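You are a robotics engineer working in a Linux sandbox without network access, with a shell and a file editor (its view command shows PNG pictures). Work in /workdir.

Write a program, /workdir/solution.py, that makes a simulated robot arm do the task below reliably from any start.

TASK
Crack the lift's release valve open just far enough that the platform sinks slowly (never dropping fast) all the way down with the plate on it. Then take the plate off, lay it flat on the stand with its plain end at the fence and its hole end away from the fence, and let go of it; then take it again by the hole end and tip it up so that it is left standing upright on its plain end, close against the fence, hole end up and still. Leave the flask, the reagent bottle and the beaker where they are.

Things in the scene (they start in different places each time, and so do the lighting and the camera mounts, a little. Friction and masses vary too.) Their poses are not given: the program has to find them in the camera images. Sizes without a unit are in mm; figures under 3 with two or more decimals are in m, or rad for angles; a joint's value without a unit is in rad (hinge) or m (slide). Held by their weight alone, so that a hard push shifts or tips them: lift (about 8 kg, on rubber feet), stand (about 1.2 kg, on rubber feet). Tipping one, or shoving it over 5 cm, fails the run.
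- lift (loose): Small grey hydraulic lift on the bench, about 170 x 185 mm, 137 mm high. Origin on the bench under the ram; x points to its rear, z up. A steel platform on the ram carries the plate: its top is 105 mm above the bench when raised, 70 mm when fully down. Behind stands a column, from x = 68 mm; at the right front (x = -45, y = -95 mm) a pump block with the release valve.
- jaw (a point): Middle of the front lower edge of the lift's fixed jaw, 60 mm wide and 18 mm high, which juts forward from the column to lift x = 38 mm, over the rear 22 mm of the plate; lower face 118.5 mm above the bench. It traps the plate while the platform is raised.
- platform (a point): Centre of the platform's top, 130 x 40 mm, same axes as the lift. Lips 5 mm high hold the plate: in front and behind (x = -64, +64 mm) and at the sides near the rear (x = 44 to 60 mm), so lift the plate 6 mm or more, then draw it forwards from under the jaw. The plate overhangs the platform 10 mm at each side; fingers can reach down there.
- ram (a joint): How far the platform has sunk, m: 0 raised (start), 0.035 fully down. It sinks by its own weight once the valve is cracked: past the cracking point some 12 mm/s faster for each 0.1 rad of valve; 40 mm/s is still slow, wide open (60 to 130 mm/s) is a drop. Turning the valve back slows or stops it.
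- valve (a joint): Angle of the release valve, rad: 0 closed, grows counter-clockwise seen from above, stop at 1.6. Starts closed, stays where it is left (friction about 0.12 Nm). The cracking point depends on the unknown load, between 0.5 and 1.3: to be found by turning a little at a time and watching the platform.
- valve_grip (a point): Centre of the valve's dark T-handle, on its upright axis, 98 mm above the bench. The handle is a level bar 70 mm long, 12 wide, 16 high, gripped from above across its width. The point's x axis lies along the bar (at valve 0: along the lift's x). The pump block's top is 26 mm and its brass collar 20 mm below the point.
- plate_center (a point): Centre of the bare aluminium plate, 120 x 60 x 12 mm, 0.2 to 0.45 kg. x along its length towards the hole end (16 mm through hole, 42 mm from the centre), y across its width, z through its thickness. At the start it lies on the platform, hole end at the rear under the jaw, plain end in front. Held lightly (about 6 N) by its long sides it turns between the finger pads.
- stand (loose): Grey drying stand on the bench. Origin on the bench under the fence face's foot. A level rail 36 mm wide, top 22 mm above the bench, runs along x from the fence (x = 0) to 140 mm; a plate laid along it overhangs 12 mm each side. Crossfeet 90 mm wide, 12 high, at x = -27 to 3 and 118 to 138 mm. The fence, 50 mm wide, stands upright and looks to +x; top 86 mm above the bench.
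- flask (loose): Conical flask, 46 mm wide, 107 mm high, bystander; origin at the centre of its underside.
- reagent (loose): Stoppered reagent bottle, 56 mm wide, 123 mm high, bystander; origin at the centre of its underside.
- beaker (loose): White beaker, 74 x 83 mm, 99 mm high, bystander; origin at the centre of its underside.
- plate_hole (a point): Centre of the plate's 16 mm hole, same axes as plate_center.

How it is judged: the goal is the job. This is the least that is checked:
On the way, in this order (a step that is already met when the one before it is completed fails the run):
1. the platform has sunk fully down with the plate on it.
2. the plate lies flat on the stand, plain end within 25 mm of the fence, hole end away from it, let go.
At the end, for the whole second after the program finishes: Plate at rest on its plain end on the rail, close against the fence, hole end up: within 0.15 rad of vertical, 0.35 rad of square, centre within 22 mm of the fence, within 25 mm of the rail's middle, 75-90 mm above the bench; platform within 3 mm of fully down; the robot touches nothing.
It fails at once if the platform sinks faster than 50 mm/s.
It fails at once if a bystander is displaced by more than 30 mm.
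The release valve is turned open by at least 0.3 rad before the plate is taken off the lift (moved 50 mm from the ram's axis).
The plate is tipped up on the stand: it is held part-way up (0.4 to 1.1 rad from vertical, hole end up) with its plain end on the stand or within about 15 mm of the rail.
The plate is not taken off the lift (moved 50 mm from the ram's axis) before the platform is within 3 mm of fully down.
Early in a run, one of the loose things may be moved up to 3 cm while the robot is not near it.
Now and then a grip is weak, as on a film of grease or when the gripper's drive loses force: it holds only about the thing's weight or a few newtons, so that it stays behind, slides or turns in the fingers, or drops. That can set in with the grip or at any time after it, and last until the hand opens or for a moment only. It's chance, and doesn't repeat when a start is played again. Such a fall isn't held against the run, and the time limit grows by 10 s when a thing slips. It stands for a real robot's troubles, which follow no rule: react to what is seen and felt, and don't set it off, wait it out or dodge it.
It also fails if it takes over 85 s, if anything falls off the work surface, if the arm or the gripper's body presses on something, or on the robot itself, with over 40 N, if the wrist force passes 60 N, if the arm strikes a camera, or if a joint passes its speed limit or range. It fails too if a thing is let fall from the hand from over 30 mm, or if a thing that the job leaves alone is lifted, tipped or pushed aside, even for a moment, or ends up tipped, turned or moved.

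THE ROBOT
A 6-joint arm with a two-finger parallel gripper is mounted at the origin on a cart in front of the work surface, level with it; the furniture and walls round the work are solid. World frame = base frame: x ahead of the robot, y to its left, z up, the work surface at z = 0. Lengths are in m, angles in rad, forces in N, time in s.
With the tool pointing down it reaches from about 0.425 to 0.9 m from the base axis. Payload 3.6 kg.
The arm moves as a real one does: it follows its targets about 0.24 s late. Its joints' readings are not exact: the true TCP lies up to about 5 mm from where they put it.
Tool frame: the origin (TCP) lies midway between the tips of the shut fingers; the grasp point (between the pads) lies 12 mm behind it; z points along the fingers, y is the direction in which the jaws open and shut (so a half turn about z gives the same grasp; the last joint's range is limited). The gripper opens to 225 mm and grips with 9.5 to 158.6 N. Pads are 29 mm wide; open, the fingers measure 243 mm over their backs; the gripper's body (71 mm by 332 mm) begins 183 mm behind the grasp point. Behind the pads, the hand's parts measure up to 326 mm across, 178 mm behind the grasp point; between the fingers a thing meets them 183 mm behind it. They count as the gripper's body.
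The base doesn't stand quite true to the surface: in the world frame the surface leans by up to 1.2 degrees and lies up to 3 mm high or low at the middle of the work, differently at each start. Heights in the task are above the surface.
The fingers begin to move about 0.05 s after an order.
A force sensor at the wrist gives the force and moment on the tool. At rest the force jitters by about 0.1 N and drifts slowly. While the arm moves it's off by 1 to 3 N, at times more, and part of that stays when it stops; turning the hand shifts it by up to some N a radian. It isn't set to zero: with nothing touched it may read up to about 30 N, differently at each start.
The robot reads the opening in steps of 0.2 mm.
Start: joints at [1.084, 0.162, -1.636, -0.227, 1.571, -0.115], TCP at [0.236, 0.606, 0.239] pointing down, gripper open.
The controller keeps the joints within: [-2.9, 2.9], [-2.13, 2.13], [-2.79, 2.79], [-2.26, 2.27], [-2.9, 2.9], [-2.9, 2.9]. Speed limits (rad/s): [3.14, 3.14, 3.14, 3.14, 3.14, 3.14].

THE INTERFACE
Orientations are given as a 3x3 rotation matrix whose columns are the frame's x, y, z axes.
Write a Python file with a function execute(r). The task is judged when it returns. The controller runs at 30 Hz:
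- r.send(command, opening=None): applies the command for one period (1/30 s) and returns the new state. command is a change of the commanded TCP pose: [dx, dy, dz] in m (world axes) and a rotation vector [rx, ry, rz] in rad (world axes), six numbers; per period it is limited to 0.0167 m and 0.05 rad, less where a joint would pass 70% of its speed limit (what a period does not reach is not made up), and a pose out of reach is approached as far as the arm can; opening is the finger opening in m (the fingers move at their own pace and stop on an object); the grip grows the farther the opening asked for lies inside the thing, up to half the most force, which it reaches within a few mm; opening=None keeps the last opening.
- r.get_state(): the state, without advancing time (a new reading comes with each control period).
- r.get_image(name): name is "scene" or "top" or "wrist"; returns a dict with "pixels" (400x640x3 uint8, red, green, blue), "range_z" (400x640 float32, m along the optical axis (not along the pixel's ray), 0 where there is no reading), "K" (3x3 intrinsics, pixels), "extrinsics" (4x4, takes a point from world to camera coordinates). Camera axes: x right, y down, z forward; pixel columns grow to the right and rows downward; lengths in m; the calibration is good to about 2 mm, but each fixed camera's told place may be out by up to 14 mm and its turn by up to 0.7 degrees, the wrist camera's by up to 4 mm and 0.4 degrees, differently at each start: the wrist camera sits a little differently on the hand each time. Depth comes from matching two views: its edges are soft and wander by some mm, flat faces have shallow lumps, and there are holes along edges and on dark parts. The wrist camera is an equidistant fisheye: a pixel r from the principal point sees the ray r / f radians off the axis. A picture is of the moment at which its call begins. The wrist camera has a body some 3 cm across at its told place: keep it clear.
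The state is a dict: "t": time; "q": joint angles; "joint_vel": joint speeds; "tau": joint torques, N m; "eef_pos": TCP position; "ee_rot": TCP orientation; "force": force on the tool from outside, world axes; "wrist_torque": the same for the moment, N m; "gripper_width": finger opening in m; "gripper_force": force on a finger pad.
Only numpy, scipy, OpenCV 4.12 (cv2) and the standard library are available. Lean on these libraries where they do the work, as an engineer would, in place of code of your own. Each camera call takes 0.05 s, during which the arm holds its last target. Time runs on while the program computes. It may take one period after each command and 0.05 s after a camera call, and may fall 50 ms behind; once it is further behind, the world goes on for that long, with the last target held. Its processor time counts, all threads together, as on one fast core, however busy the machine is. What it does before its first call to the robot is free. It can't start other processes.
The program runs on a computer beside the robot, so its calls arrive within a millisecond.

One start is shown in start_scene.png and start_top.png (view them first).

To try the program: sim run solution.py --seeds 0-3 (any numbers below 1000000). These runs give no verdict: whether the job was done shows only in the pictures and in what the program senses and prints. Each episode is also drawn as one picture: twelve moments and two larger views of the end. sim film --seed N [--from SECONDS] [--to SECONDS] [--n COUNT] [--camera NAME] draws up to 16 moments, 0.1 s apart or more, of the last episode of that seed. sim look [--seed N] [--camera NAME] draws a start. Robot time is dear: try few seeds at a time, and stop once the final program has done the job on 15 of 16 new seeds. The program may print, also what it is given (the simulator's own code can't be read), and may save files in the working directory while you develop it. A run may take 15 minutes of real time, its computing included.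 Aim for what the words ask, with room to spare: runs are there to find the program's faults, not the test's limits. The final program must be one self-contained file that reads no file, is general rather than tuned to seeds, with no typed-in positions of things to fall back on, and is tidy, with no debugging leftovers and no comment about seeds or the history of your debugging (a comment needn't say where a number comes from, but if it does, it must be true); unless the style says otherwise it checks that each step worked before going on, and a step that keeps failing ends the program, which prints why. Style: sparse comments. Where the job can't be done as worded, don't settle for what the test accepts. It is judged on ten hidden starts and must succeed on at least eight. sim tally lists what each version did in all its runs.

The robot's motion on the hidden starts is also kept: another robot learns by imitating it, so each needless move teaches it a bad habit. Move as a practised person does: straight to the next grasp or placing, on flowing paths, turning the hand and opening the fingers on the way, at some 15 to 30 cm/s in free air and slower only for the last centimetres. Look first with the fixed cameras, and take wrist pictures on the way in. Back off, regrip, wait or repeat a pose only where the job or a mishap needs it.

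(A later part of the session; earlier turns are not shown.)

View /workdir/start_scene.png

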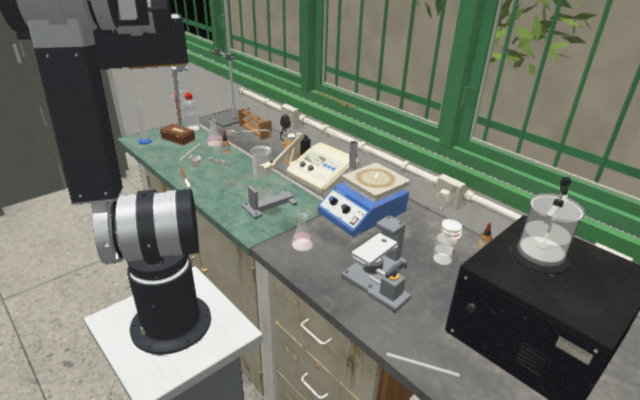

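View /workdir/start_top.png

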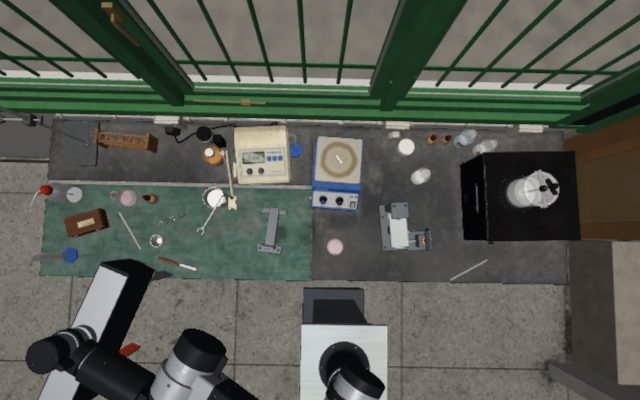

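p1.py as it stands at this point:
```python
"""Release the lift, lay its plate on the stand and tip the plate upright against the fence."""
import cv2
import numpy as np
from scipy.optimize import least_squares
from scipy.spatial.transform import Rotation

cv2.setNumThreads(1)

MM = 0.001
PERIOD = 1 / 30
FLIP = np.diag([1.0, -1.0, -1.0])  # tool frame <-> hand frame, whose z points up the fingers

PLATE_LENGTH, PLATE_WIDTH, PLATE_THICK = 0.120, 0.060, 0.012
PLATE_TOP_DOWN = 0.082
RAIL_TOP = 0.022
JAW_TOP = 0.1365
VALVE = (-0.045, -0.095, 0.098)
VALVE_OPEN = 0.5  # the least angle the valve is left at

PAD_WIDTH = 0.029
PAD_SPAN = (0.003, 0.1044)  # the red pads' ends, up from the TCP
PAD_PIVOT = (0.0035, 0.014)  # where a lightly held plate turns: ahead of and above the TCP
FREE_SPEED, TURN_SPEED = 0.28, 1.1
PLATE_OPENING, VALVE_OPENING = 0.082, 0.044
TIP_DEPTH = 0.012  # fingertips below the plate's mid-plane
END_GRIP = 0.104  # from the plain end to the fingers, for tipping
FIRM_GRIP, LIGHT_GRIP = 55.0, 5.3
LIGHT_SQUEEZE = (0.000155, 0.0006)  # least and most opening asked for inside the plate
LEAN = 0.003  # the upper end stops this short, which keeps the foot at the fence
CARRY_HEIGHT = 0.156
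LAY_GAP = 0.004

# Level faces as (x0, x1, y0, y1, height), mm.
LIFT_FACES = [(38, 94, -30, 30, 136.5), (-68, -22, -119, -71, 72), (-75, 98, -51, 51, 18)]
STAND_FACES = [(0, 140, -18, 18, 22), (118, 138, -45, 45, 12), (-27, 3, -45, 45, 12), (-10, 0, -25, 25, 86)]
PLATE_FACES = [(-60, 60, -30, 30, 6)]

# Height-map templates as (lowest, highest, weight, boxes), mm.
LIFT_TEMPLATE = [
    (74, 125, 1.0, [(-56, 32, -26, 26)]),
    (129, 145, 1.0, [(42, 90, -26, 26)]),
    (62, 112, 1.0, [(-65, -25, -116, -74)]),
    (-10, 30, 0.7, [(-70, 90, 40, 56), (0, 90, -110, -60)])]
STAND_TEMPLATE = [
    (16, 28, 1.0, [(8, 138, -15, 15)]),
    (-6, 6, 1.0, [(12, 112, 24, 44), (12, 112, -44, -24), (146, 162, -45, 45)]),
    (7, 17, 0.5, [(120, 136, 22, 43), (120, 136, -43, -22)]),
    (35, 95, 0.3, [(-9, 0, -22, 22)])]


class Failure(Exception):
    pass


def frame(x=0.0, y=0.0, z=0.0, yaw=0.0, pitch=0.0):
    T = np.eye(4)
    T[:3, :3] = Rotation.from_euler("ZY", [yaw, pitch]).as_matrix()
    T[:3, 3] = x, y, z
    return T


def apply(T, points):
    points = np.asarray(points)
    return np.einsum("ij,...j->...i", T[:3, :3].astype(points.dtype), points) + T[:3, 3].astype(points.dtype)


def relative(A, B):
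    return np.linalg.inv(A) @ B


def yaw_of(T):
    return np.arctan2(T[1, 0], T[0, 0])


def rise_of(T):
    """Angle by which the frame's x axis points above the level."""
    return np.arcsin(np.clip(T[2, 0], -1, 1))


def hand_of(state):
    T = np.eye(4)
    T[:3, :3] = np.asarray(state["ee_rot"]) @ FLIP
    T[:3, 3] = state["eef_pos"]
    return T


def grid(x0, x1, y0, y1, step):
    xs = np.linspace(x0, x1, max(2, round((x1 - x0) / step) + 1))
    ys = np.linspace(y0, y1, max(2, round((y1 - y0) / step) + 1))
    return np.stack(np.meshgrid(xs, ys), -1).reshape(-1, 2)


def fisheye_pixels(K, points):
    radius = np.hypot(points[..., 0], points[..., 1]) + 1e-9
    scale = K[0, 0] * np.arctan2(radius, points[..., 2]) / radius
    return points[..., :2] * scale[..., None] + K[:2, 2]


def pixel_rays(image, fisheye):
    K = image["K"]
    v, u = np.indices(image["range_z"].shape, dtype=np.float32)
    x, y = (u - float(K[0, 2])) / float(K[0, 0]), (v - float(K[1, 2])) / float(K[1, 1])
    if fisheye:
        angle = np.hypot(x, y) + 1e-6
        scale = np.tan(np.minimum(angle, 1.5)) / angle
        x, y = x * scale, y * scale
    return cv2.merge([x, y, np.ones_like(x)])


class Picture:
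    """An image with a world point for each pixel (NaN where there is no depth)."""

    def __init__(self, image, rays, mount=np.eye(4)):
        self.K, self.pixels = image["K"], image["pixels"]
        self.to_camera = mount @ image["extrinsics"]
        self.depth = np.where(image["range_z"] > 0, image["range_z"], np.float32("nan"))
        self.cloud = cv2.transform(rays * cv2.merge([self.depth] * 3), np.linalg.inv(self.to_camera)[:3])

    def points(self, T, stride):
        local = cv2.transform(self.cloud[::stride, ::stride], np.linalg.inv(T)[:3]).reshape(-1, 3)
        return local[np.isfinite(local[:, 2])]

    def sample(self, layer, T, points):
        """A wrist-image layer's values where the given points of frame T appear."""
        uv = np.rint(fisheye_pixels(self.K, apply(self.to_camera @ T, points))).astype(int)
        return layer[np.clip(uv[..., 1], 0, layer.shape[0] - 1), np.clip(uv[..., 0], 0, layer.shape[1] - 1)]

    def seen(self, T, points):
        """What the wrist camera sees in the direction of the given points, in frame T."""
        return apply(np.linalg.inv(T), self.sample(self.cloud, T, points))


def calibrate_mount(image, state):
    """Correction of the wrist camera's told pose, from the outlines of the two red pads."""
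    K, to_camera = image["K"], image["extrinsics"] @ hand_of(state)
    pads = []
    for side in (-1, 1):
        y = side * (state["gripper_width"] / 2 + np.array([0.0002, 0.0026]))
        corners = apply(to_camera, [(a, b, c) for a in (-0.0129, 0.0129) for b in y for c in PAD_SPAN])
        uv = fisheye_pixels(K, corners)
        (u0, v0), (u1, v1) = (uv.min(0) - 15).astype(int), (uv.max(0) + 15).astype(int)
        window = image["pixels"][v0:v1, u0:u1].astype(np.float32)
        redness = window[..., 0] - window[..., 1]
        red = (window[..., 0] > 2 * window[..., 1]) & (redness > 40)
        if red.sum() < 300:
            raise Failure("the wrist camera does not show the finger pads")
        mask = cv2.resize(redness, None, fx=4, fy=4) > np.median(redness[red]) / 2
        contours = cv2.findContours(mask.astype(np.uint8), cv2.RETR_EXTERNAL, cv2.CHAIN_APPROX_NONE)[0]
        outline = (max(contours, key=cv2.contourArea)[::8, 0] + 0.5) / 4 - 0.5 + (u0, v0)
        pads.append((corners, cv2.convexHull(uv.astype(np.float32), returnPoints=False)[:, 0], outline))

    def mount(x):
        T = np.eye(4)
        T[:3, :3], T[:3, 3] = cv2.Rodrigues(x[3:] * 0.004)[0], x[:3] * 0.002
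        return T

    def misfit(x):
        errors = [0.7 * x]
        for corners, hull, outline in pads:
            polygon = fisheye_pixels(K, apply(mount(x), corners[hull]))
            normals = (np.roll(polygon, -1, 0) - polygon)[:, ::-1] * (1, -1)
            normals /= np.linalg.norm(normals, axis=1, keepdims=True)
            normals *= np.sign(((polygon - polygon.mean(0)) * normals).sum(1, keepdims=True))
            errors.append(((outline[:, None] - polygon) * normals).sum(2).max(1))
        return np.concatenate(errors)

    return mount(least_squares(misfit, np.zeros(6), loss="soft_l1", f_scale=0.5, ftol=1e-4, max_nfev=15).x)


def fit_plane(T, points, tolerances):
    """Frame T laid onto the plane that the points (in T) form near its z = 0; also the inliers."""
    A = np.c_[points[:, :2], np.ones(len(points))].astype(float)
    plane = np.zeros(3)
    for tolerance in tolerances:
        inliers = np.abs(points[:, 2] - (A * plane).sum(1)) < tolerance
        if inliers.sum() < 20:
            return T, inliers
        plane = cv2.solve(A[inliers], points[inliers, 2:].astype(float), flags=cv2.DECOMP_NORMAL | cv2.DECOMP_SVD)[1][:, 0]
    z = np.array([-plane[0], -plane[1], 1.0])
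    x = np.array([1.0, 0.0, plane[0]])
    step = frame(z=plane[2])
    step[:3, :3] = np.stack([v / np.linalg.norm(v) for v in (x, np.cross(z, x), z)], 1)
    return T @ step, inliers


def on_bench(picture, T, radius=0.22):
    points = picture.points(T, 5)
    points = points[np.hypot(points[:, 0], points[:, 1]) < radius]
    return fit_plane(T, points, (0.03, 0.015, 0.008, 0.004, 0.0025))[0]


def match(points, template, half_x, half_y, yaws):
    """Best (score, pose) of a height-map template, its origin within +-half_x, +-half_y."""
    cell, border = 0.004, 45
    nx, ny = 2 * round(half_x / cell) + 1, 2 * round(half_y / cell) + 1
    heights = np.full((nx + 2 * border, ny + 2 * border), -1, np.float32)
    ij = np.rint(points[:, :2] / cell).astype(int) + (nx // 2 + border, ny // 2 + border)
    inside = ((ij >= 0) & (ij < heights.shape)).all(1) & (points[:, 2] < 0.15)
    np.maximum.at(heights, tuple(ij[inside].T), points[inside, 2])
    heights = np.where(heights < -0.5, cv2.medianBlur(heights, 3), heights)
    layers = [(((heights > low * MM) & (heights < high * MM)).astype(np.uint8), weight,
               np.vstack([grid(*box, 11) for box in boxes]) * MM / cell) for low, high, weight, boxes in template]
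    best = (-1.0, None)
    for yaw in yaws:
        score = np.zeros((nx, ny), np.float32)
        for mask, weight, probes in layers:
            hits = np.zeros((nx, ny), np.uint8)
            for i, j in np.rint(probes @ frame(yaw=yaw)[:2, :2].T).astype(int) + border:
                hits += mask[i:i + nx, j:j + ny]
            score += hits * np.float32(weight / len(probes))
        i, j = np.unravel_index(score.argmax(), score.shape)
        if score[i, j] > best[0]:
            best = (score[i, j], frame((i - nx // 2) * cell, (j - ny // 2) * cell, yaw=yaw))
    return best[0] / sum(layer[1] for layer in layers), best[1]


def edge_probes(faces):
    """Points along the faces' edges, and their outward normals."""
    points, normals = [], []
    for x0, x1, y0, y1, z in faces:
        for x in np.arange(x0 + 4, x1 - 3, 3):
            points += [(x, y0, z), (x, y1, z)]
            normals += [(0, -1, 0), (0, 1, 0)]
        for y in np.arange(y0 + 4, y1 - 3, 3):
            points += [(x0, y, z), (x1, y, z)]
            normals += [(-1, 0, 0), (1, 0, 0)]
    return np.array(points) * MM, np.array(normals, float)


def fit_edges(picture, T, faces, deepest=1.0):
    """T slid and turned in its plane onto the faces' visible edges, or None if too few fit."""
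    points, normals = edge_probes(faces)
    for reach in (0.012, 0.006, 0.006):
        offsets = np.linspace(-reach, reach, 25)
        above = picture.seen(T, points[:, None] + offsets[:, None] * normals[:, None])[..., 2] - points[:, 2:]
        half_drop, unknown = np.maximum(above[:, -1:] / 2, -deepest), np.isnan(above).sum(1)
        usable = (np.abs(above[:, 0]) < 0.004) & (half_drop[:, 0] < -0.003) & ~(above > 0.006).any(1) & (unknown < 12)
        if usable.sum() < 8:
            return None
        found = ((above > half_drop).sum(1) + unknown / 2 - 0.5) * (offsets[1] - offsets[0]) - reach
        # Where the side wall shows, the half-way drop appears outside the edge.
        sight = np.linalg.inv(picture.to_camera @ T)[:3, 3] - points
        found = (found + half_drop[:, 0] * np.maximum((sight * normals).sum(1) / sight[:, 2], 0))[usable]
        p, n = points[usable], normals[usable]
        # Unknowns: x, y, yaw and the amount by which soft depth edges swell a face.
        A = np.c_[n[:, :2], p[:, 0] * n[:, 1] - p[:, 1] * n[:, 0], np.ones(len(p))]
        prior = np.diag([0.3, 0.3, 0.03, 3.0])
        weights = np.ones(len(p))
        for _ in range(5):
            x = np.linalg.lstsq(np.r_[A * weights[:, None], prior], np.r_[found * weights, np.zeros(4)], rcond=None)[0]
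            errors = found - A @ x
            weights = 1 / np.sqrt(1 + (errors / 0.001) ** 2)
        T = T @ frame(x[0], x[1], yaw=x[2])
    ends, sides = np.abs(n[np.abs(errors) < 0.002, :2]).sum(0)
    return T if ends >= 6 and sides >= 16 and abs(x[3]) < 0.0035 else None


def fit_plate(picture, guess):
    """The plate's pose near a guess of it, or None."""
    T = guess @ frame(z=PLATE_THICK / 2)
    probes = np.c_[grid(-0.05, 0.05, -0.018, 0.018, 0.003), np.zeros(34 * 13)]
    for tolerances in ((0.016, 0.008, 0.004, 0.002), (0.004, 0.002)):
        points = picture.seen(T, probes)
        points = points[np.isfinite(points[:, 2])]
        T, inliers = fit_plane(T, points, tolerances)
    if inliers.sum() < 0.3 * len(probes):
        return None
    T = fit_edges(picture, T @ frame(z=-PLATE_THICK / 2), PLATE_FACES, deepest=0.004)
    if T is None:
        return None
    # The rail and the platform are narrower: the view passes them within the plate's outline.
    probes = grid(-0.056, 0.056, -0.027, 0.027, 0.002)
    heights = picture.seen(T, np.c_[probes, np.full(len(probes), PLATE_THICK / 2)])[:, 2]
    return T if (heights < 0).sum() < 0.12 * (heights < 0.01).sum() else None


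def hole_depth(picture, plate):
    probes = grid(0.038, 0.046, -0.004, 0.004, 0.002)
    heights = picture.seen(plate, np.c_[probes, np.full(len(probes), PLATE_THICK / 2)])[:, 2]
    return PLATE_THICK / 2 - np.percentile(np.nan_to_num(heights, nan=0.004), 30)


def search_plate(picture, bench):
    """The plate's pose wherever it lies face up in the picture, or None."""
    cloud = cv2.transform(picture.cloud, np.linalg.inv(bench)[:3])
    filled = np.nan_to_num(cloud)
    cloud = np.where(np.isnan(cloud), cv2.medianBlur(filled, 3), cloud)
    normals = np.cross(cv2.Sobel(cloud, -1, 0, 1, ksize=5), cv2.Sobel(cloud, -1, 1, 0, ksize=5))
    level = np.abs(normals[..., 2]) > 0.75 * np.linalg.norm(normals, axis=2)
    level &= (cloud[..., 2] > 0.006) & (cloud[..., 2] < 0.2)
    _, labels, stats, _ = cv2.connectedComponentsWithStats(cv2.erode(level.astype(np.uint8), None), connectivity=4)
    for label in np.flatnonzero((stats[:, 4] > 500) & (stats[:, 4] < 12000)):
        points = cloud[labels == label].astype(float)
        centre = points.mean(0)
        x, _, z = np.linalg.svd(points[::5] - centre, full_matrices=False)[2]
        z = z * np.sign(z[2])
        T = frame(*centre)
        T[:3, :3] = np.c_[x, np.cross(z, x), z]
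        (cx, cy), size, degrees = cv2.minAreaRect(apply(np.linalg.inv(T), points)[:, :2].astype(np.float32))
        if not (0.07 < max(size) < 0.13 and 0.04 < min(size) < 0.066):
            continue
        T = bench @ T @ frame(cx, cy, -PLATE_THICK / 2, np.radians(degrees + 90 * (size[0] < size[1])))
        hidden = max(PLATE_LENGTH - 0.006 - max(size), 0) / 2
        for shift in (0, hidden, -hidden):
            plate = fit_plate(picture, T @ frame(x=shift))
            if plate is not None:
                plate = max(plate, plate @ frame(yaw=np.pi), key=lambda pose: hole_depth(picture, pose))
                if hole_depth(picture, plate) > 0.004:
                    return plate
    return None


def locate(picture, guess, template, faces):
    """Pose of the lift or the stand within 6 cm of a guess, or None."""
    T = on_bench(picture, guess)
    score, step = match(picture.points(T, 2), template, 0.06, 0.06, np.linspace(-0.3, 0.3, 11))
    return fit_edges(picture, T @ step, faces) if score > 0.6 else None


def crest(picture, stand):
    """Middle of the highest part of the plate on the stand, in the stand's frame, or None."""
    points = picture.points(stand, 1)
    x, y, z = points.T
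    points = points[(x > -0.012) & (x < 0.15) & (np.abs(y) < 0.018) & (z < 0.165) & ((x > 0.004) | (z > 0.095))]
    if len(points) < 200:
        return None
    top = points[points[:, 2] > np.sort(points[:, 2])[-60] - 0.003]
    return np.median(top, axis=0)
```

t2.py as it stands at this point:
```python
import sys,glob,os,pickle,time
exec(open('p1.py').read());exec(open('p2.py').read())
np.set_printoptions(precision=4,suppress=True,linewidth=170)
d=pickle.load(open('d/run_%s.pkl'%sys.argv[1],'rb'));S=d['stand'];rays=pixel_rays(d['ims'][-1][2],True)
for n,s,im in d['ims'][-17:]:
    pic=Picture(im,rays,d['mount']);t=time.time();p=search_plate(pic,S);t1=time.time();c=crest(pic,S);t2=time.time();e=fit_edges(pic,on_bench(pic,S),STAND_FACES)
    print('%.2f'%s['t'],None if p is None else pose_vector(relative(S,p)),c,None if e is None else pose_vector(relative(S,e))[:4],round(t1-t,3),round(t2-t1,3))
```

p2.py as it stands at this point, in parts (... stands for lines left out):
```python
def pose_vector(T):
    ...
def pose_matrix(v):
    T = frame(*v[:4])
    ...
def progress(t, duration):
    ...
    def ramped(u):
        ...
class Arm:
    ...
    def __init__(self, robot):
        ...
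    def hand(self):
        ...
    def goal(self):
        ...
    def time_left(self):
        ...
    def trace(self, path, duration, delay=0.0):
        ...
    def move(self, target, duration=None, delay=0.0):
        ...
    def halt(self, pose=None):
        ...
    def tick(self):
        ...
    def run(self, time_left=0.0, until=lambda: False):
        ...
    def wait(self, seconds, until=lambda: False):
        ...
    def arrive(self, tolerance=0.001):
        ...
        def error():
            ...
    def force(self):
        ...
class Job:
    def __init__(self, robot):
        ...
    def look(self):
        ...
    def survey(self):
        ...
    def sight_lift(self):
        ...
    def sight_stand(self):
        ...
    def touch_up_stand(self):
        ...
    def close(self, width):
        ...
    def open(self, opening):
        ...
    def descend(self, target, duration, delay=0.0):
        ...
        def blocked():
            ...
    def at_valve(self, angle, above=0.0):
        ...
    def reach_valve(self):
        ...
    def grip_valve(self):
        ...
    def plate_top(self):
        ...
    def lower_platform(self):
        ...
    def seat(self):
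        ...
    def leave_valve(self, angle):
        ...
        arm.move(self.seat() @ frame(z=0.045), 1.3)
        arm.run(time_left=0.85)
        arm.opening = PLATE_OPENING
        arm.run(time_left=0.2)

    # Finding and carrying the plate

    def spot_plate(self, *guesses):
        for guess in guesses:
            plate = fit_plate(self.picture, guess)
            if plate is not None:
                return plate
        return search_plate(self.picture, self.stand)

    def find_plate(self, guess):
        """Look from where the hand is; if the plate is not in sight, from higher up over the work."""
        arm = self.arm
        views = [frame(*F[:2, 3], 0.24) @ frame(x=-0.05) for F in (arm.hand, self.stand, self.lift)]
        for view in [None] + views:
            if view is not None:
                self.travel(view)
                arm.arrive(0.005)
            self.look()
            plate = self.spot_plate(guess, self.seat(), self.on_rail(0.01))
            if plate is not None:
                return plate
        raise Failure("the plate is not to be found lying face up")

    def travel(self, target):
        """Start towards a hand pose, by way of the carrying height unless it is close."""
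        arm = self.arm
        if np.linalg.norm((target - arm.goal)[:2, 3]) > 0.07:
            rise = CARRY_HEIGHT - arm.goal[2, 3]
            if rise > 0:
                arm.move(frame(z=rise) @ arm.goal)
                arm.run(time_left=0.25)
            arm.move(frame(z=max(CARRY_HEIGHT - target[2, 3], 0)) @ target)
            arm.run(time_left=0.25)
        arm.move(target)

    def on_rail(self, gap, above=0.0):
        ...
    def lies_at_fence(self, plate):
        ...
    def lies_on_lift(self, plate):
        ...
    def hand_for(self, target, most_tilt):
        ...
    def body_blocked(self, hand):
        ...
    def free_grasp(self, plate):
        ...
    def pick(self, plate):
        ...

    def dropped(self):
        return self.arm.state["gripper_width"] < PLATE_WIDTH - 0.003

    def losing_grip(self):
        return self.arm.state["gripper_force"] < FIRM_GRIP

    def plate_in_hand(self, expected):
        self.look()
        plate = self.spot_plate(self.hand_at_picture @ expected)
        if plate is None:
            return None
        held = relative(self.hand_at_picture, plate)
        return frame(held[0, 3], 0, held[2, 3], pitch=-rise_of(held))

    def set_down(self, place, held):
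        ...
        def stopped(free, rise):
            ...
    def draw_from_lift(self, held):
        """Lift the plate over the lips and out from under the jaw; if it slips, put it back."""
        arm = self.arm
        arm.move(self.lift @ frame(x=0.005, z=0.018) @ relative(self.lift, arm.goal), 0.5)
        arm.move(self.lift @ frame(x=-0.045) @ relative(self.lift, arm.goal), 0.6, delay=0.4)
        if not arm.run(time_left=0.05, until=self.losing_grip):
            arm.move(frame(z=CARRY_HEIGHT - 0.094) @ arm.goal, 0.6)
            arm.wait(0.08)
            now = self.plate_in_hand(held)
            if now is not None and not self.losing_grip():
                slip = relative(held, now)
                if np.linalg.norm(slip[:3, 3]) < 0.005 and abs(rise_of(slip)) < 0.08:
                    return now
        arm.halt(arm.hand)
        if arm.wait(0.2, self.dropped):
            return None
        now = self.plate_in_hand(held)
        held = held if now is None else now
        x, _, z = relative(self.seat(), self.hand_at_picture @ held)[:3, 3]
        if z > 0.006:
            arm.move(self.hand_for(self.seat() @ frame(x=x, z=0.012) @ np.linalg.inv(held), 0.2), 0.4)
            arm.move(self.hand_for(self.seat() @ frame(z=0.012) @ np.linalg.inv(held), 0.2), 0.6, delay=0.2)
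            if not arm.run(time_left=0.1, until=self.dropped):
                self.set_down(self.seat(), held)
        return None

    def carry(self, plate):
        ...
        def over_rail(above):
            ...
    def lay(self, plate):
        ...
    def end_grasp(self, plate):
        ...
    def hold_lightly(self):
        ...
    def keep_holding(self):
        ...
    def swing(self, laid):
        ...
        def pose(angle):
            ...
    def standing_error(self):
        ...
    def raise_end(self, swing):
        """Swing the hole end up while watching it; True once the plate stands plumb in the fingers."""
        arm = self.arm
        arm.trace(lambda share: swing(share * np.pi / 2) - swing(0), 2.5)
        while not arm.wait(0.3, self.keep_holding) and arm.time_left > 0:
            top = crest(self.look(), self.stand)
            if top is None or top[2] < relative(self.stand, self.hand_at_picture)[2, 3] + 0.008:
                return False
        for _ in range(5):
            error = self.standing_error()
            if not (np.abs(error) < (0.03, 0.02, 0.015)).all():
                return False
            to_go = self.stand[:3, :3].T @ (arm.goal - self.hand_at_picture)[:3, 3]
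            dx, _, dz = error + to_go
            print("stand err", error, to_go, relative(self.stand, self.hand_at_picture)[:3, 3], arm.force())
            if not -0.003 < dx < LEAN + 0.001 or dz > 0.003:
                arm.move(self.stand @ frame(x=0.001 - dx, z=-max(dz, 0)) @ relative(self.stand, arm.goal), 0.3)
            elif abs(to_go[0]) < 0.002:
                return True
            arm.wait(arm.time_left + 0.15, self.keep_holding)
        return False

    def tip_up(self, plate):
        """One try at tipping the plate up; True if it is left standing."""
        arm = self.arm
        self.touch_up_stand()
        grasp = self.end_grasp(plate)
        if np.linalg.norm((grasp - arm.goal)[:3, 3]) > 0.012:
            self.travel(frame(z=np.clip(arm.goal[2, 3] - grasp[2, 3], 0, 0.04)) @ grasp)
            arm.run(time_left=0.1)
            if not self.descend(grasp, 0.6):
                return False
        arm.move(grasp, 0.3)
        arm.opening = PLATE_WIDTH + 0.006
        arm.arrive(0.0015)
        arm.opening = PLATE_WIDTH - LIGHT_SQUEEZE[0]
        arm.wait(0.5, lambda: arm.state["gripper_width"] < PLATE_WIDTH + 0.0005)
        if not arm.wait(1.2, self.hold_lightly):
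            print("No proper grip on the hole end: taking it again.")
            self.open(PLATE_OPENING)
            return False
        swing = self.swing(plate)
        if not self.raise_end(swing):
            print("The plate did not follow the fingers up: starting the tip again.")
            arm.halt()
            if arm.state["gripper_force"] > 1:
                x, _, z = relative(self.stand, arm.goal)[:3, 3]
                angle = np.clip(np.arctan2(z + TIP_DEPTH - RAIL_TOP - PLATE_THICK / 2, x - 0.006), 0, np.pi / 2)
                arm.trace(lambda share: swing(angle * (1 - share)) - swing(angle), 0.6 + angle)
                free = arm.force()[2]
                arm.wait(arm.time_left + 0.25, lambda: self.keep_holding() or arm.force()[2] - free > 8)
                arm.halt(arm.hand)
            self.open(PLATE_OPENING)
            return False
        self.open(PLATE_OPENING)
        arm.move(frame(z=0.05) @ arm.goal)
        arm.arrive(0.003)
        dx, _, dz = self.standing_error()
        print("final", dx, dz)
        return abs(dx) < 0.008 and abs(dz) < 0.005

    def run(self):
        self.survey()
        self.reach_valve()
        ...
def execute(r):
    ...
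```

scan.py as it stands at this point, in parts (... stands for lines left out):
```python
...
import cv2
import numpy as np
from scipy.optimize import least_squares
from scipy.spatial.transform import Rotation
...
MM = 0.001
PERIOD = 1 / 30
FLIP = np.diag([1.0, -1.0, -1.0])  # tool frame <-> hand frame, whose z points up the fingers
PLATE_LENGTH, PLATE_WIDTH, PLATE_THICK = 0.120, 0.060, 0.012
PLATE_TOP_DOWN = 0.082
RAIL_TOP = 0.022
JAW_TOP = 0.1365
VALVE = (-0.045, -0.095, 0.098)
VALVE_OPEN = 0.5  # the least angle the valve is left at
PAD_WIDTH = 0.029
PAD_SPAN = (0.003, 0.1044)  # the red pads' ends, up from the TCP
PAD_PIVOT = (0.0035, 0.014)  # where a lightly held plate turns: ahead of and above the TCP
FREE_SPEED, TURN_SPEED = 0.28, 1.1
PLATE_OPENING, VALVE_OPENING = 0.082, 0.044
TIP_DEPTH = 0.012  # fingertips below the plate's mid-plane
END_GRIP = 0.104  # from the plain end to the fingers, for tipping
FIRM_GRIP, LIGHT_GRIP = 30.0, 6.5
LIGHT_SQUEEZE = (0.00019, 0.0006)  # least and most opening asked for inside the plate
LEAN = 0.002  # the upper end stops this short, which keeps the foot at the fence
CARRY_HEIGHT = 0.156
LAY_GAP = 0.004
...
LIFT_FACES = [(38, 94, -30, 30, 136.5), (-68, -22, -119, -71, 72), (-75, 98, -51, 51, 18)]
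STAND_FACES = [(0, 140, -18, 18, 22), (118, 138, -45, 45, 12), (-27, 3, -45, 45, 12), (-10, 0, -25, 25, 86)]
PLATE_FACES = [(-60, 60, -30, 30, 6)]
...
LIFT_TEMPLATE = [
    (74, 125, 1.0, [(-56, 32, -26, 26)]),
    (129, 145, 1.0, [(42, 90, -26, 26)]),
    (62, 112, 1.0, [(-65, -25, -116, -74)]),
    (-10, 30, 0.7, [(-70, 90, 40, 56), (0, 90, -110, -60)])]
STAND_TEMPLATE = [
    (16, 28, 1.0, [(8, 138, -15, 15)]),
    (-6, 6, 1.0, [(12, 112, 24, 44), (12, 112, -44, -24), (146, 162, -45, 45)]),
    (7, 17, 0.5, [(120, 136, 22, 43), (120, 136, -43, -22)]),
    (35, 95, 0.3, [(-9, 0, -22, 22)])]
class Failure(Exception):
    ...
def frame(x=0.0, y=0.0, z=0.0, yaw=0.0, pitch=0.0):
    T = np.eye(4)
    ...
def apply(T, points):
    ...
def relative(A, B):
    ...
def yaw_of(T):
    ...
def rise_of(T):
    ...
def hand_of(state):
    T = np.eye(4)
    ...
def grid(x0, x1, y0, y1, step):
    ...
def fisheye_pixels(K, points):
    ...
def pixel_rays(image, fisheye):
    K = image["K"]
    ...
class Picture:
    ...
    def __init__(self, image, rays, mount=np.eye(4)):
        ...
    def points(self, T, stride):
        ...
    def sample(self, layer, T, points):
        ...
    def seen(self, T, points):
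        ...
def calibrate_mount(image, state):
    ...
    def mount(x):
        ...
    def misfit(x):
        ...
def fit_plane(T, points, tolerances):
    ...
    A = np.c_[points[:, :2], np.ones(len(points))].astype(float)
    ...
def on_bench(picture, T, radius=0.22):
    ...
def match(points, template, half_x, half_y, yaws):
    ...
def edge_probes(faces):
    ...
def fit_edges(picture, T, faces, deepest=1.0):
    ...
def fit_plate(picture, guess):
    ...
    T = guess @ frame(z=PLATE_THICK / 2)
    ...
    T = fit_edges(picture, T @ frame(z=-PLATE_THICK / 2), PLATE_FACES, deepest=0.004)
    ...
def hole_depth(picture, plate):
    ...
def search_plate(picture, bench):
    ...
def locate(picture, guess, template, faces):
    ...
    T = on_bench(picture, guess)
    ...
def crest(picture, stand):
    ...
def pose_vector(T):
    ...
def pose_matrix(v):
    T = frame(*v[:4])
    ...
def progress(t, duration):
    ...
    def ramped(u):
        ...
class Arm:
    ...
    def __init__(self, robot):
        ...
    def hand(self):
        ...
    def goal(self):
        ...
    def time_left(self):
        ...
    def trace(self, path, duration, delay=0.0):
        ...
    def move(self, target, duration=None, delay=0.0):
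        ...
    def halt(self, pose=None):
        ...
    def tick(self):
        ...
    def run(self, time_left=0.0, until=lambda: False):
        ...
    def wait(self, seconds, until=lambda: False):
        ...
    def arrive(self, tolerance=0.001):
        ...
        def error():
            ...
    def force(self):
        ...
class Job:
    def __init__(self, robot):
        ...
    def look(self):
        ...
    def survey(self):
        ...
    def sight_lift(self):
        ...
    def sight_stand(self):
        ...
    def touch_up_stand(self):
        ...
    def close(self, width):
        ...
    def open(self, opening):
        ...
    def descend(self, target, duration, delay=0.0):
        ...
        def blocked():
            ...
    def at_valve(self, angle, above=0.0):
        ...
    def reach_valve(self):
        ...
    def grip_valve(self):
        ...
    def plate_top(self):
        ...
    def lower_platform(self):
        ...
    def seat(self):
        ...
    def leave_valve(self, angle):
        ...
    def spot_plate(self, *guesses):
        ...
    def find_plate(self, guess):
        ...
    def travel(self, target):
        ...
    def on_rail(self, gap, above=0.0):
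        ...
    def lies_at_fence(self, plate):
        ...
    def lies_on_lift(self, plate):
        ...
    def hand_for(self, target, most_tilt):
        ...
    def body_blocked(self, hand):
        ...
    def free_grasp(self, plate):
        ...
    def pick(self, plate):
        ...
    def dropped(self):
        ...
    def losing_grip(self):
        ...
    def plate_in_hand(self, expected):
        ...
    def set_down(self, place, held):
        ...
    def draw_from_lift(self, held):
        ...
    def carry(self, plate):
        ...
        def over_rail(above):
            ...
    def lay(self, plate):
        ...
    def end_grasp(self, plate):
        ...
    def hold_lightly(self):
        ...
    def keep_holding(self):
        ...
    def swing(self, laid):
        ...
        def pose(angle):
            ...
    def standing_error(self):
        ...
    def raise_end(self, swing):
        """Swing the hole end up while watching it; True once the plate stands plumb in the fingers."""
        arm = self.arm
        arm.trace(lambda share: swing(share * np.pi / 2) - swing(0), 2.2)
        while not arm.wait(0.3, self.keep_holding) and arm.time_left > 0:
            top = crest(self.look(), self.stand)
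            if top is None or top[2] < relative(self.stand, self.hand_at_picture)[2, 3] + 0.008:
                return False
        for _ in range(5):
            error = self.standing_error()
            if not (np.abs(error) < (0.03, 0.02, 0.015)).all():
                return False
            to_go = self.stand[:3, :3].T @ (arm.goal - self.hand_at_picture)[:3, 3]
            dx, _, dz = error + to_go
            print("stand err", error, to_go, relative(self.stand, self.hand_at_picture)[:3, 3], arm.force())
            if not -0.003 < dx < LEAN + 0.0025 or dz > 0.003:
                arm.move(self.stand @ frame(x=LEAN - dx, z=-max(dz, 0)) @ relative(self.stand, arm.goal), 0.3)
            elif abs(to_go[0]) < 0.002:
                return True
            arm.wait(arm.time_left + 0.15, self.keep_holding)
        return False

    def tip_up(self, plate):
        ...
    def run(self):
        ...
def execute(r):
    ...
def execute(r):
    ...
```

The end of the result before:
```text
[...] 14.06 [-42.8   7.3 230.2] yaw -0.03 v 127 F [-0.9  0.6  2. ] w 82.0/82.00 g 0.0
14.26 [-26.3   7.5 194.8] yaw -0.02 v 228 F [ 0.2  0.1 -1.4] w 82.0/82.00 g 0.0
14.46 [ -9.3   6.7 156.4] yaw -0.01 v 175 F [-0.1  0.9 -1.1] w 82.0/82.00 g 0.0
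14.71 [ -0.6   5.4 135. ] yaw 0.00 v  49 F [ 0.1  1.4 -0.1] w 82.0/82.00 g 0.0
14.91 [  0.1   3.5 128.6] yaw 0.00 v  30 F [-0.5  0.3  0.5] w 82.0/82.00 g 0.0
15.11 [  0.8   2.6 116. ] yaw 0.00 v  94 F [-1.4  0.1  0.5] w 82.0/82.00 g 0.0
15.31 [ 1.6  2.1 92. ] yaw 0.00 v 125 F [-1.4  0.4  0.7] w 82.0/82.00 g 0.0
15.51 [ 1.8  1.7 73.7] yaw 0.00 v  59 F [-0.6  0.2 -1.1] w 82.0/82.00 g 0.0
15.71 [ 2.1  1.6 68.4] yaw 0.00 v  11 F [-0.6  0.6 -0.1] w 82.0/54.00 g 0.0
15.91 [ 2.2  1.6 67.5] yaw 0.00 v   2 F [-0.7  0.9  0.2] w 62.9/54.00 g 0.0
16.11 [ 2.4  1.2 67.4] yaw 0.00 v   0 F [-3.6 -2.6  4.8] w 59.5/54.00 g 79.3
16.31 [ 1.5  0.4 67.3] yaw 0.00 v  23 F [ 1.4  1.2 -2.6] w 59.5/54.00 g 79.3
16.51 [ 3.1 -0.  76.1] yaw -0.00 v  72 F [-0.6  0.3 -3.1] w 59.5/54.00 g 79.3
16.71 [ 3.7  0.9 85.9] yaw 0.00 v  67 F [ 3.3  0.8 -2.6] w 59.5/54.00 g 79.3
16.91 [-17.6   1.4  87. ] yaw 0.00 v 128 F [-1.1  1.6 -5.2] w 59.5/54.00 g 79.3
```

```bash
cd /workdir; cat > t6.py <<'E'
import sys,glob,os,pickle,time
s=open('p1.py').read().replace("    ends, sides = np.abs(n[np.abs(errors) < 0.002, :2]).sum(0)\n","    ends, sides = np.abs(n[np.abs(errors) < 0.002, :2]).sum(0)\n    LOG.append((ends,sides,round(x[3]*1000,1),[(int(k),int((m:=n[:,0]==k).sum()),np.round(np.median(errors[m])*1000,1) if m.any() else None) for k in(-1,1)]))\n")
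exec(s);exec(open('p2.py').read())
np.set_printoptions(precision=4,suppress=True,linewidth=170)
o=[]
for tag in sys.argv[1:]:
  d=pickle.load(open('d/run_%s.pkl'%tag,'rb'));S=d['stand'];rays=pixel_rays(d['ims'][-1][2],True)
  for n,s,im in d['ims'][-7:]:
    pic=Picture(im,rays,d['mount']);LOG=[];H=hand_of(s);p=fit_plate(pic,H@frame(z=.012) if s['gripper_force']>10 else d['lift']@frame(z=.076))
    print('%.2f'%s['t'],relative(d['lift'],H)[:3,3],None if p is None else pose_vector(relative(H,p)),LOG)
    h=cv2.transform(pic.cloud,np.linalg.inv(d['lift'])[:3])[...,2];c=cv2.applyColorMap(np.clip(np.nan_to_num(h)/.16*255,0,255).astype(np.uint8),cv2.COLORMAP_TURBO)
    o.append(np.vstack([im['pixels'][110:310,180:450,::-1],c[110:310,180:450]]))
cv2.imwrite('a.png',np.vstack([np.hstack(o[:7]),np.hstack(o[7:])]))
E
python3 t6.py 18754 2788
```

View /workdir/a.png

```text
56.58 [-0.0287  0.0008  0.0839] None [(np.float64(0.0), np.float64(37.0), np.float64(-0.3), [(-1, 0, None), (1, 0, None)])]
56.90 [-0.0368  0.001   0.0849] [-0.0007  0.0003  0.0116  0.0043  0.0008  0.0023] [(np.float64(18.0), np.float64(36.0), np.float64(-0.3), [(-1, 0, None), (1, 18, np.float64(-0.3))])]
59.22 [0.0013 0.0005 0.0671] None [(np.float64(0.0), np.float64(54.0), np.float64(-0.6), [(-1, 0, None), (1, 0, None)])]
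60.70 [-0.0507  0.0088  0.2337] [ 0.0514  0.0025 -0.1558  0.1617  0.0135 -0.0318] [(np.float64(17.0), np.float64(59.0), np.float64(-1.1), [(-1, 18, np.float64(0.1)), (1, 0, None)])]
61.92 [-0.0032  0.0069  0.1443] [ 0.0032 -0.005  -0.0656  0.0275  0.023   0.0013] [(np.float64(17.0), np.float64(57.0), np.float64(-0.9), [(-1, 17, np.float64(0.1)), (1, 0, None)])]
64.37 [-0.0262  0.0017  0.0866] None [(np.float64(0.0), np.float64(38.0), np.float64(-0.4), [(-1, 0, None), (1, 0, None)])]
64.68 [-0.0344  0.002   0.0875] [-0.0003  0.0005  0.0116  0.0039  0.0023  0.0042] [(np.float64(18.0), np.float64(37.0), np.float64(-0.5), [(-1, 0, None), (1, 18, np.float64(0.3))])]
58.23 [-0.0291  0.002   0.0839] None [(np.float64(0.0), np.float64(36.0), np.float64(-0.6), [(-1, 0, None), (1, 0, None)])]
58.54 [-0.0372  0.0018  0.0849] [ 0.0006  0.0003  0.0112 -0.0005 -0.0033  0.0095] [(np.float64(18.0), np.float64(37.0), np.float64(-0.6), [(-1, 0, None), (1, 18, np.float64(0.0))])]
61.36 [0.0001 0.0001 0.0619] None [(np.float64(0.0), np.float64(56.0), np.float64(-0.5), [(-1, 0, None), (1, 0, None)])]
62.88 [-0.0512  0.0033  0.2343] [ 0.0512  0.0019 -0.1587  0.043   0.0122  0.0095] [(np.float64(16.0), np.float64(58.0), np.float64(-1.1), [(-1, 16, np.float64(-0.1)), (1, 0, None)])]
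64.09 [-0.0026  0.0033  0.1425] [ 0.0026 -0.0015 -0.0663 -0.0098  0.0022  0.0074] [(np.float64(18.0), np.float64(58.0), np.float64(-0.9), [(-1, 18, np.float64(0.1)), (1, 0, None)])]
66.54 [-0.029   0.0017  0.0839] None [(np.float64(0.0), np.float64(34.0), np.float64(-0.4), [(-1, 0, None), (1, 0, None)])]
66.86 [-0.0371  0.0016  0.0849] [ 0.0006  0.      0.0112 -0.0019  0.0007  0.0049] [(np.float64(17.0), np.float64(36.0), np.float64(-0.4), [(-1, 0, None), (1, 17, np.float64(-0.2))])]
```

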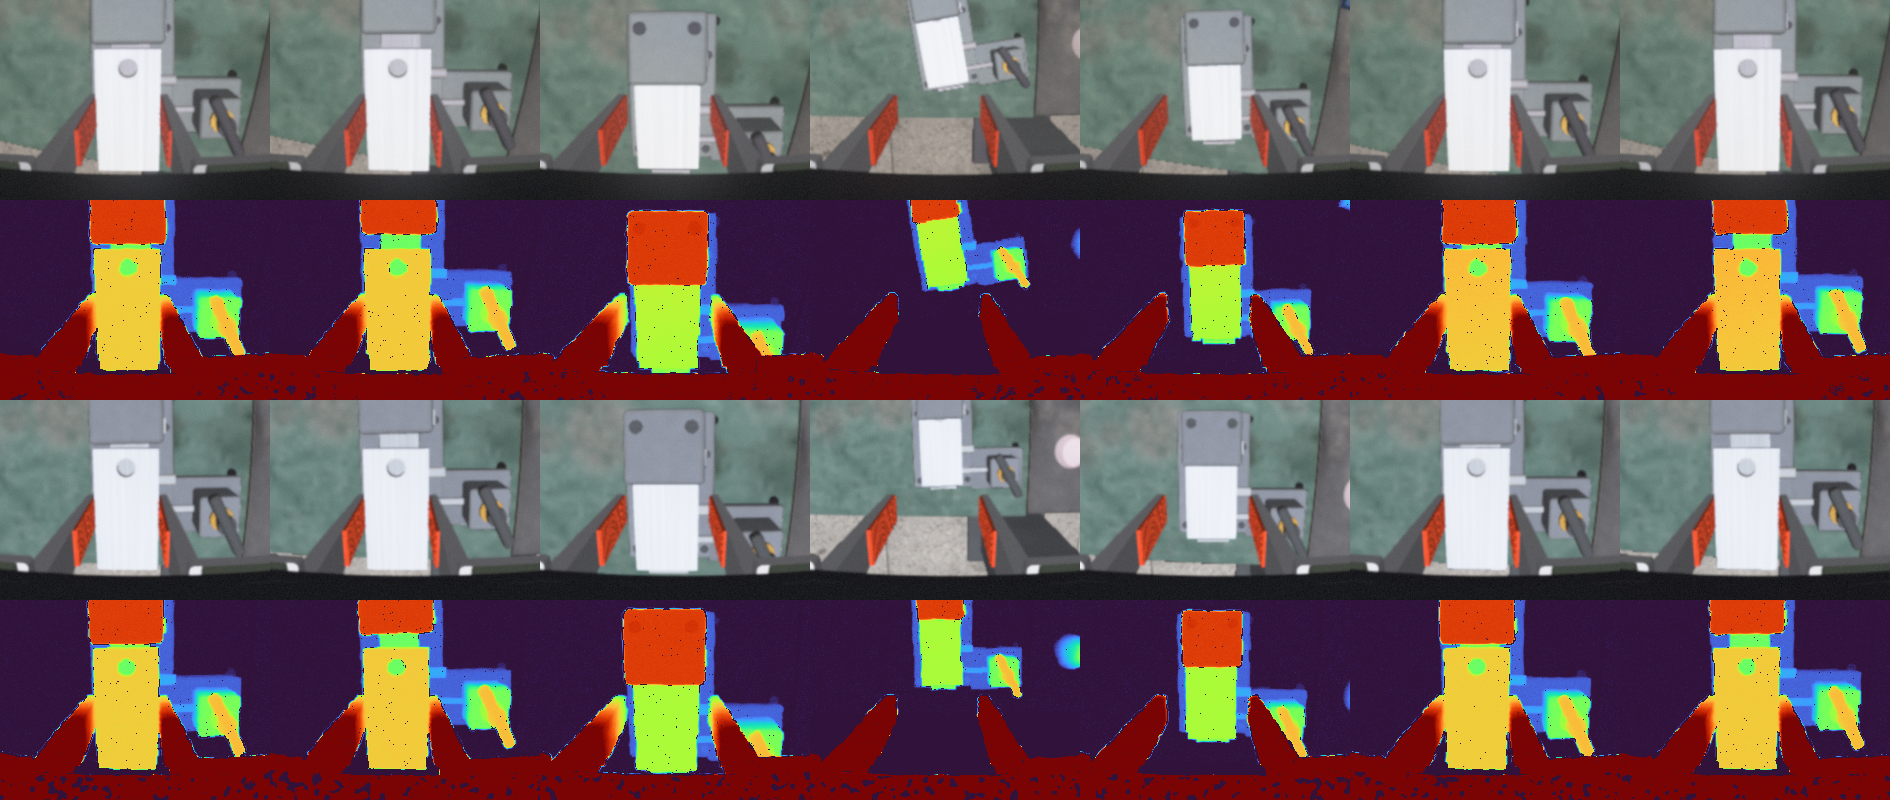

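```bash
cd /workdir; python3 - <<'E'
s=open('p1.py').read()
s=s.replace("def fit_edges(picture, T, faces, deepest=1.0):","def fit_edges(picture, T, faces, deepest=1.0, need_end=True):")
s=s.replace("return T if ends >= 6 and sides","return T if (ends >= 6 or not need_end) and sides")
s=s.replace("def fit_plate(picture, guess):","def fit_plate(picture, guess, need_end=True):").replace("PLATE_FACES, deepest=0.004)","PLATE_FACES, 0.004, need_end)")
a=s.index("    def sample(");b=s.index("def calibrate_mount")
s=s[:a]+'''    def sample(self, layer, T, points, interpolation):
        """A wrist-image layer's values where the given points of frame T appear."""
        uv = fisheye_pixels(self.K, apply(self.to_camera @ T, points)).astype(np.float32)
        values = cv2.remap(layer, uv.reshape(1, -1, 2), None, interpolation, borderMode=cv2.BORDER_REPLICATE)
        return values.reshape(points.shape)

    def seen(self, T, points):
        """What the wrist camera sees in the direction of the given points, in frame T."""
        return apply(np.linalg.inv(T), self.sample(self.cloud, T, points, cv2.INTER_NEAREST))


'''+s[b:]
s=s.replace("LEAN = 0.003  # the upper end stops this short, which keeps the foot at the fence","LEAN = 0.0035  # let go this short of plumb, the plate settles on the fence; pushed past plumb, it rocks")
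open('p1.py','w').write(s)
s=open('p2.py').read()
s=s.replace('''    def plate_in_hand(self, expected):
        self.look()
        plate = self.spot_plate(self.hand_at_picture @ expected)
''','''    def plate_in_hand(self, expected, need_end=True):
        picture = self.look()
        plate = fit_plate(picture, self.hand_at_picture @ expected, need_end)
        if plate is None:
            plate = search_plate(picture, self.stand)
''')
s=s.replace('''            now = self.plate_in_hand(held)
            if now is not None and not''','''            now = self.plate_in_hand(held, need_end=False)
            if now is not None and not''').replace('''        now = self.plate_in_hand(held)
        held = held if now is None else now
        x, _, z''','''        now = self.plate_in_hand(held, need_end=False)
        held = held if now is None else now
        x, _, z''')
a=s.index("    def spot_plate(");b=s.index("    def travel(")
s=s[:a]+'''    def find_plate(self, guess):
        """Look from where the hand is; if the plate is not in sight, from higher up over the work."""
        arm = self.arm
        views = [frame(z=0.06) @ arm.hand]
        views += [frame(F[0, 3] - 0.04, F[1, 3], 0.24) for F in (arm.hand, self.stand, self.lift)]
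        for view in [None] + views:
            if view is not None:
                self.travel(view)
                arm.run()
            picture = self.look()
            for pose in (guess, self.seat(), self.on_rail(0.01), None):
                plate = search_plate(picture, self.stand) if pose is None else fit_plate(picture, pose)
                if plate is not None:
                    return plate
        raise Failure("the plate is not to be found lying face up")

'''+s[b:]
s=s.replace("if not -0.003 < dx < LEAN + 0.001 or dz > 0.003:","if not -0.003 < dx < LEAN + 0.003 or dz > 0.003:").replace("frame(x=0.001 - dx,","frame(x=LEAN - dx,")
s=s.replace('''        print("final", dx, dz)
        return abs(dx) < 0.008 and abs(dz) < 0.005
''','''        print("final", dx, dz)
        if not (abs(dx) < 0.009 and abs(dz) < 0.005):
            return False
        self.watch_until_still()
        return True
''')
s=s.replace('''    def tip_up(''','''    def watch_until_still(self):
        """Follow the plate's upper end, to a fraction of a pixel, until it no longer rocks."""
        step = 0.0005
        x, y = np.meshgrid(np.arange(-0.004, 0.024, step), np.linspace(-0.02, 0.02, 21))
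        probes = np.stack([x, y, np.full_like(x, RAIL_TOP + PLATE_LENGTH)], -1)
        profiles = []
        deadline = self.arm.clock + 15
        while self.arm.clock < deadline:
            picture = self.look()
            profiles = profiles[-3:] + [picture.sample(picture.pixels, self.stand, probes, cv2.INTER_LINEAR).mean((0, 2))]
            slope = np.gradient(np.mean(profiles, axis=0), step)
            shifts = np.array(profiles) @ slope / (slope @ slope)
            print("sway %.2f" % (np.ptp(shifts) * 1000), end=" ")
            if len(profiles) == 4 and np.ptp(shifts) < 0.0003:
                return
        raise Failure("the plate stands but keeps rocking")

    def tip_up(''')
open('p2.py','w').write(s)
E
sed -i 's/range(24)/range(8)/' rock.py
cat p1.py p2.py rec.py rock.py > devr.py; rm d/run_*; sim run devr.py --seeds 14,52-54,57-60 | grep -v -E "drawn|platform was|plate [0-9]|valve:"
```

```text
seed 14: ran (25.82 s, 0.1 s of it while the program computed)
  peaks (forces smoothed over 0.04 s; joint_speed as a share of its limit): {'wrist_N': 9.8, 'joint_speed': 0.26}
  printed:
    stand err [ 0.0021 -0.0008  0.0009] [-0.0014 -0.0006 -0.0003] [0.0055 0.0003 0.1173] [9.5592 4.2885 2.7726]
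    angle:end height ['-0.08:3', '0.15:-1', '0.47:-0', '0.74:5']
    rock 1.2 1.2 1.2 1.5 0.8 1.6 0.8 1.8
    final 0.0019781459644436835 0.0009604887962341435
    sway 0.00 sway 0.44 sway 0.45 sway 0.45 sway 0.36 sway 0.34 sway 0.33 sway 0.03 The plate stands upright against the fence.
    tag 6862 t 24.4167
seed 52: ran (21.41 s, 0.06 s of it while the program computed)
  peaks (forces smoothed over 0.04 s; joint_speed as a share of its limit): {'wrist_N': 10.94, 'joint_speed': 0.28}
  printed:
    stand err [ 0.0062 -0.0003 -0.    ] [-0.0007 -0.0008 -0.0006] [0.0053 0.0002 0.1169] [ 3.7109 -1.3987  1.2854]
    angle:end height ['0.11:-5', '0.20:-1', '0.53:-1', '0.82:-0']
    rock 0.8 0.8 1.0 1.0 1.0 0.9 1.1 1.8
    final 0.0018036962077021598 -0.00010457170009611771
    sway 0.00 sway 0.14 sway 0.14 sway 0.13 The plate stands upright against the fence.
    tag 3364 t 20.05
seed 53: ran (21.28 s)
  peaks (forces smoothed over 0.04 s; joint_speed as a share of its limit): {'wrist_N': 9.86, 'joint_speed': 0.28}
  printed:
    stand err [0.0045 0.0008 0.0004] [-0.0013 -0.0001 -0.0007] [ 0.0056 -0.0006  0.1172] [19.738  15.534  -1.0172]
    angle:end height ['0.20:-1', '0.51:-0', '0.86:-5']
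    rock 0.9 0.9 0.9 1.2 0.9 0.6 1.0 1.1
    final 0.0014225682765245436 0.00027798581123353316
    sway 0.00 sway 0.03 sway 0.03 sway 0.10 The plate stands upright against the fence.
    tag 18754 t 19.9833
seed 54: ran (21.22 s)
  peaks (forces smoothed over 0.04 s; joint_speed as a share of its limit): {'wrist_N': 10.15, 'joint_speed': 0.28}
  printed:
    stand err [0.0056 0.0006 0.    ] [-0.0011 -0.0001 -0.0008] [ 0.0055 -0.0002  0.117 ] [ -3.3543 -15.7096  12.2173]
    angle:end height ['0.20:-1', '0.52:-1', '0.82:-2']
    rock 1.9 1.7 1.8 2.0 2.0 2.0 1.8 1.7
    final 0.0012601623833179473 -3.9587736129748086e-05
    sway 0.00 sway 0.10 sway 0.18 sway 0.18 The plate stands upright against the fence.
    tag 2788 t 19.9167
seed 57: ran (22.82 s, 0.05 s of it while the program computed)
  peaks (forces smoothed over 0.04 s; joint_speed as a share of its limit): {'wrist_N': 9.31, 'joint_speed': 0.28}
  printed:
    stand err [ 0.0038 -0.001   0.0011] [-0.0024 -0.0005 -0.0007] [0.007  0.0003 0.1184] [ -1.4391 -14.3669   0.9458]
    stand err [ 0.0016 -0.0004  0.001 ] [-0.0005 -0.0005 -0.0006] [ 0.005  -0.      0.1183] [ -1.1851 -14.0813   1.9078]
    angle:end height ['-0.08:4', '0.15:-0', '0.46:-0', '0.80:-3']
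    rock 1.5 1.3 1.6 1.6 1.5 1.4 1.5 1.4
    final 0.0007920018918812274 0.000911046743392957
    sway 0.00 sway 0.03 sway 0.02 sway 0.03 The plate stands upright against the fence.
    tag 2087 t 21.4667
seed 58: ran (21.37 s, 0.09 s of it while the program computed)
  peaks (forces smoothed over 0.04 s; joint_speed as a share of its limit): {'wrist_N': 12.6, 'joint_speed': 0.28}
  printed:
    stand err [ 0.0038 -0.0006  0.0003] [-0.0017 -0.0006 -0.0007] [0.0059 0.0003 0.1176] [ 4.8296 10.9911 -0.0268]
    angle:end height ['0.20:-0', '0.52:-0', '0.82:1']
    rock 1.4 1.5 1.6 1.3 1.5 1.6 1.5 1.4
    final 0.0014873222038149832 0.00035576987266541793
    sway 0.00 sway 0.07 sway 0.07 sway 0.07 The plate stands upright against the fence.
    tag 5716 t 19.9833
seed 59: ran (24.98 s, 0.05 s of it while the program computed)
  peaks (forces smoothed over 0.04 s; joint_speed as a share of its limit): {'wrist_N': 9.92, 'joint_speed': 0.25}
  printed:
    stand err [0.0023 0.0007 0.0009] [-0.0021 -0.0001 -0.0005] [ 0.0059 -0.0001  0.1178] [-2.8334  4.9939 -9.5979]
    stand err [ 0.0004 -0.0005  0.0009] [-0.0002 -0.0002 -0.0005] [0.0041 0.0003 0.1178] [-0.2663  5.5275 -8.2115]
    angle:end height ['0.15:-0', '0.46:-0', '0.72:8']
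    rock 3.1 0.6 1.7 2.5 0.9 2.7 0.9 2.9
    final 0.002174927905201912 0.0007276730537414677
    sway 0.00 sway 1.42 sway 1.38 sway 1.40 sway 1.13 sway 0.70 sway 1.01 sway 1.23 sway 1.24 sway 1.24 sway 1.12 sway 0.90 sway 0.96 sway 0.96 sway 0.97 sway 0.86 sway 0.77 sway 0.78 sway 0.69 sway 0.66 sway 0.66 sway 0.55 sway 0.61 sway 0.50 sway 0.56 sway 0.60 sway 0.26 The plate stands upright against the fence.
    tag 4047 t 23.6333
seed 60: ran (21.25 s)
  peaks (forces smoothed over 0.04 s; joint_speed as a share of its limit): {'wrist_N': 9.98, 'joint_speed': 0.28}
  printed:
    stand err [ 0.0048 -0.0008  0.0002] [-0.001   0.0001 -0.0008] [ 0.0052 -0.      0.1173] [ 9.224  -4.7984  0.3614]
    angle:end height ['0.20:-1', '0.51:0', '0.84:-3']
    rock 1.2 1.3 0.9 1.0 1.1 1.2 1.1 0.9
    final 0.0009785090163350104 0.000222151160240186
    sway 0.00 sway 0.09 sway 0.09 sway 0.18 The plate stands upright against the fence.
    tag 9243 t 19.95
8 run
```

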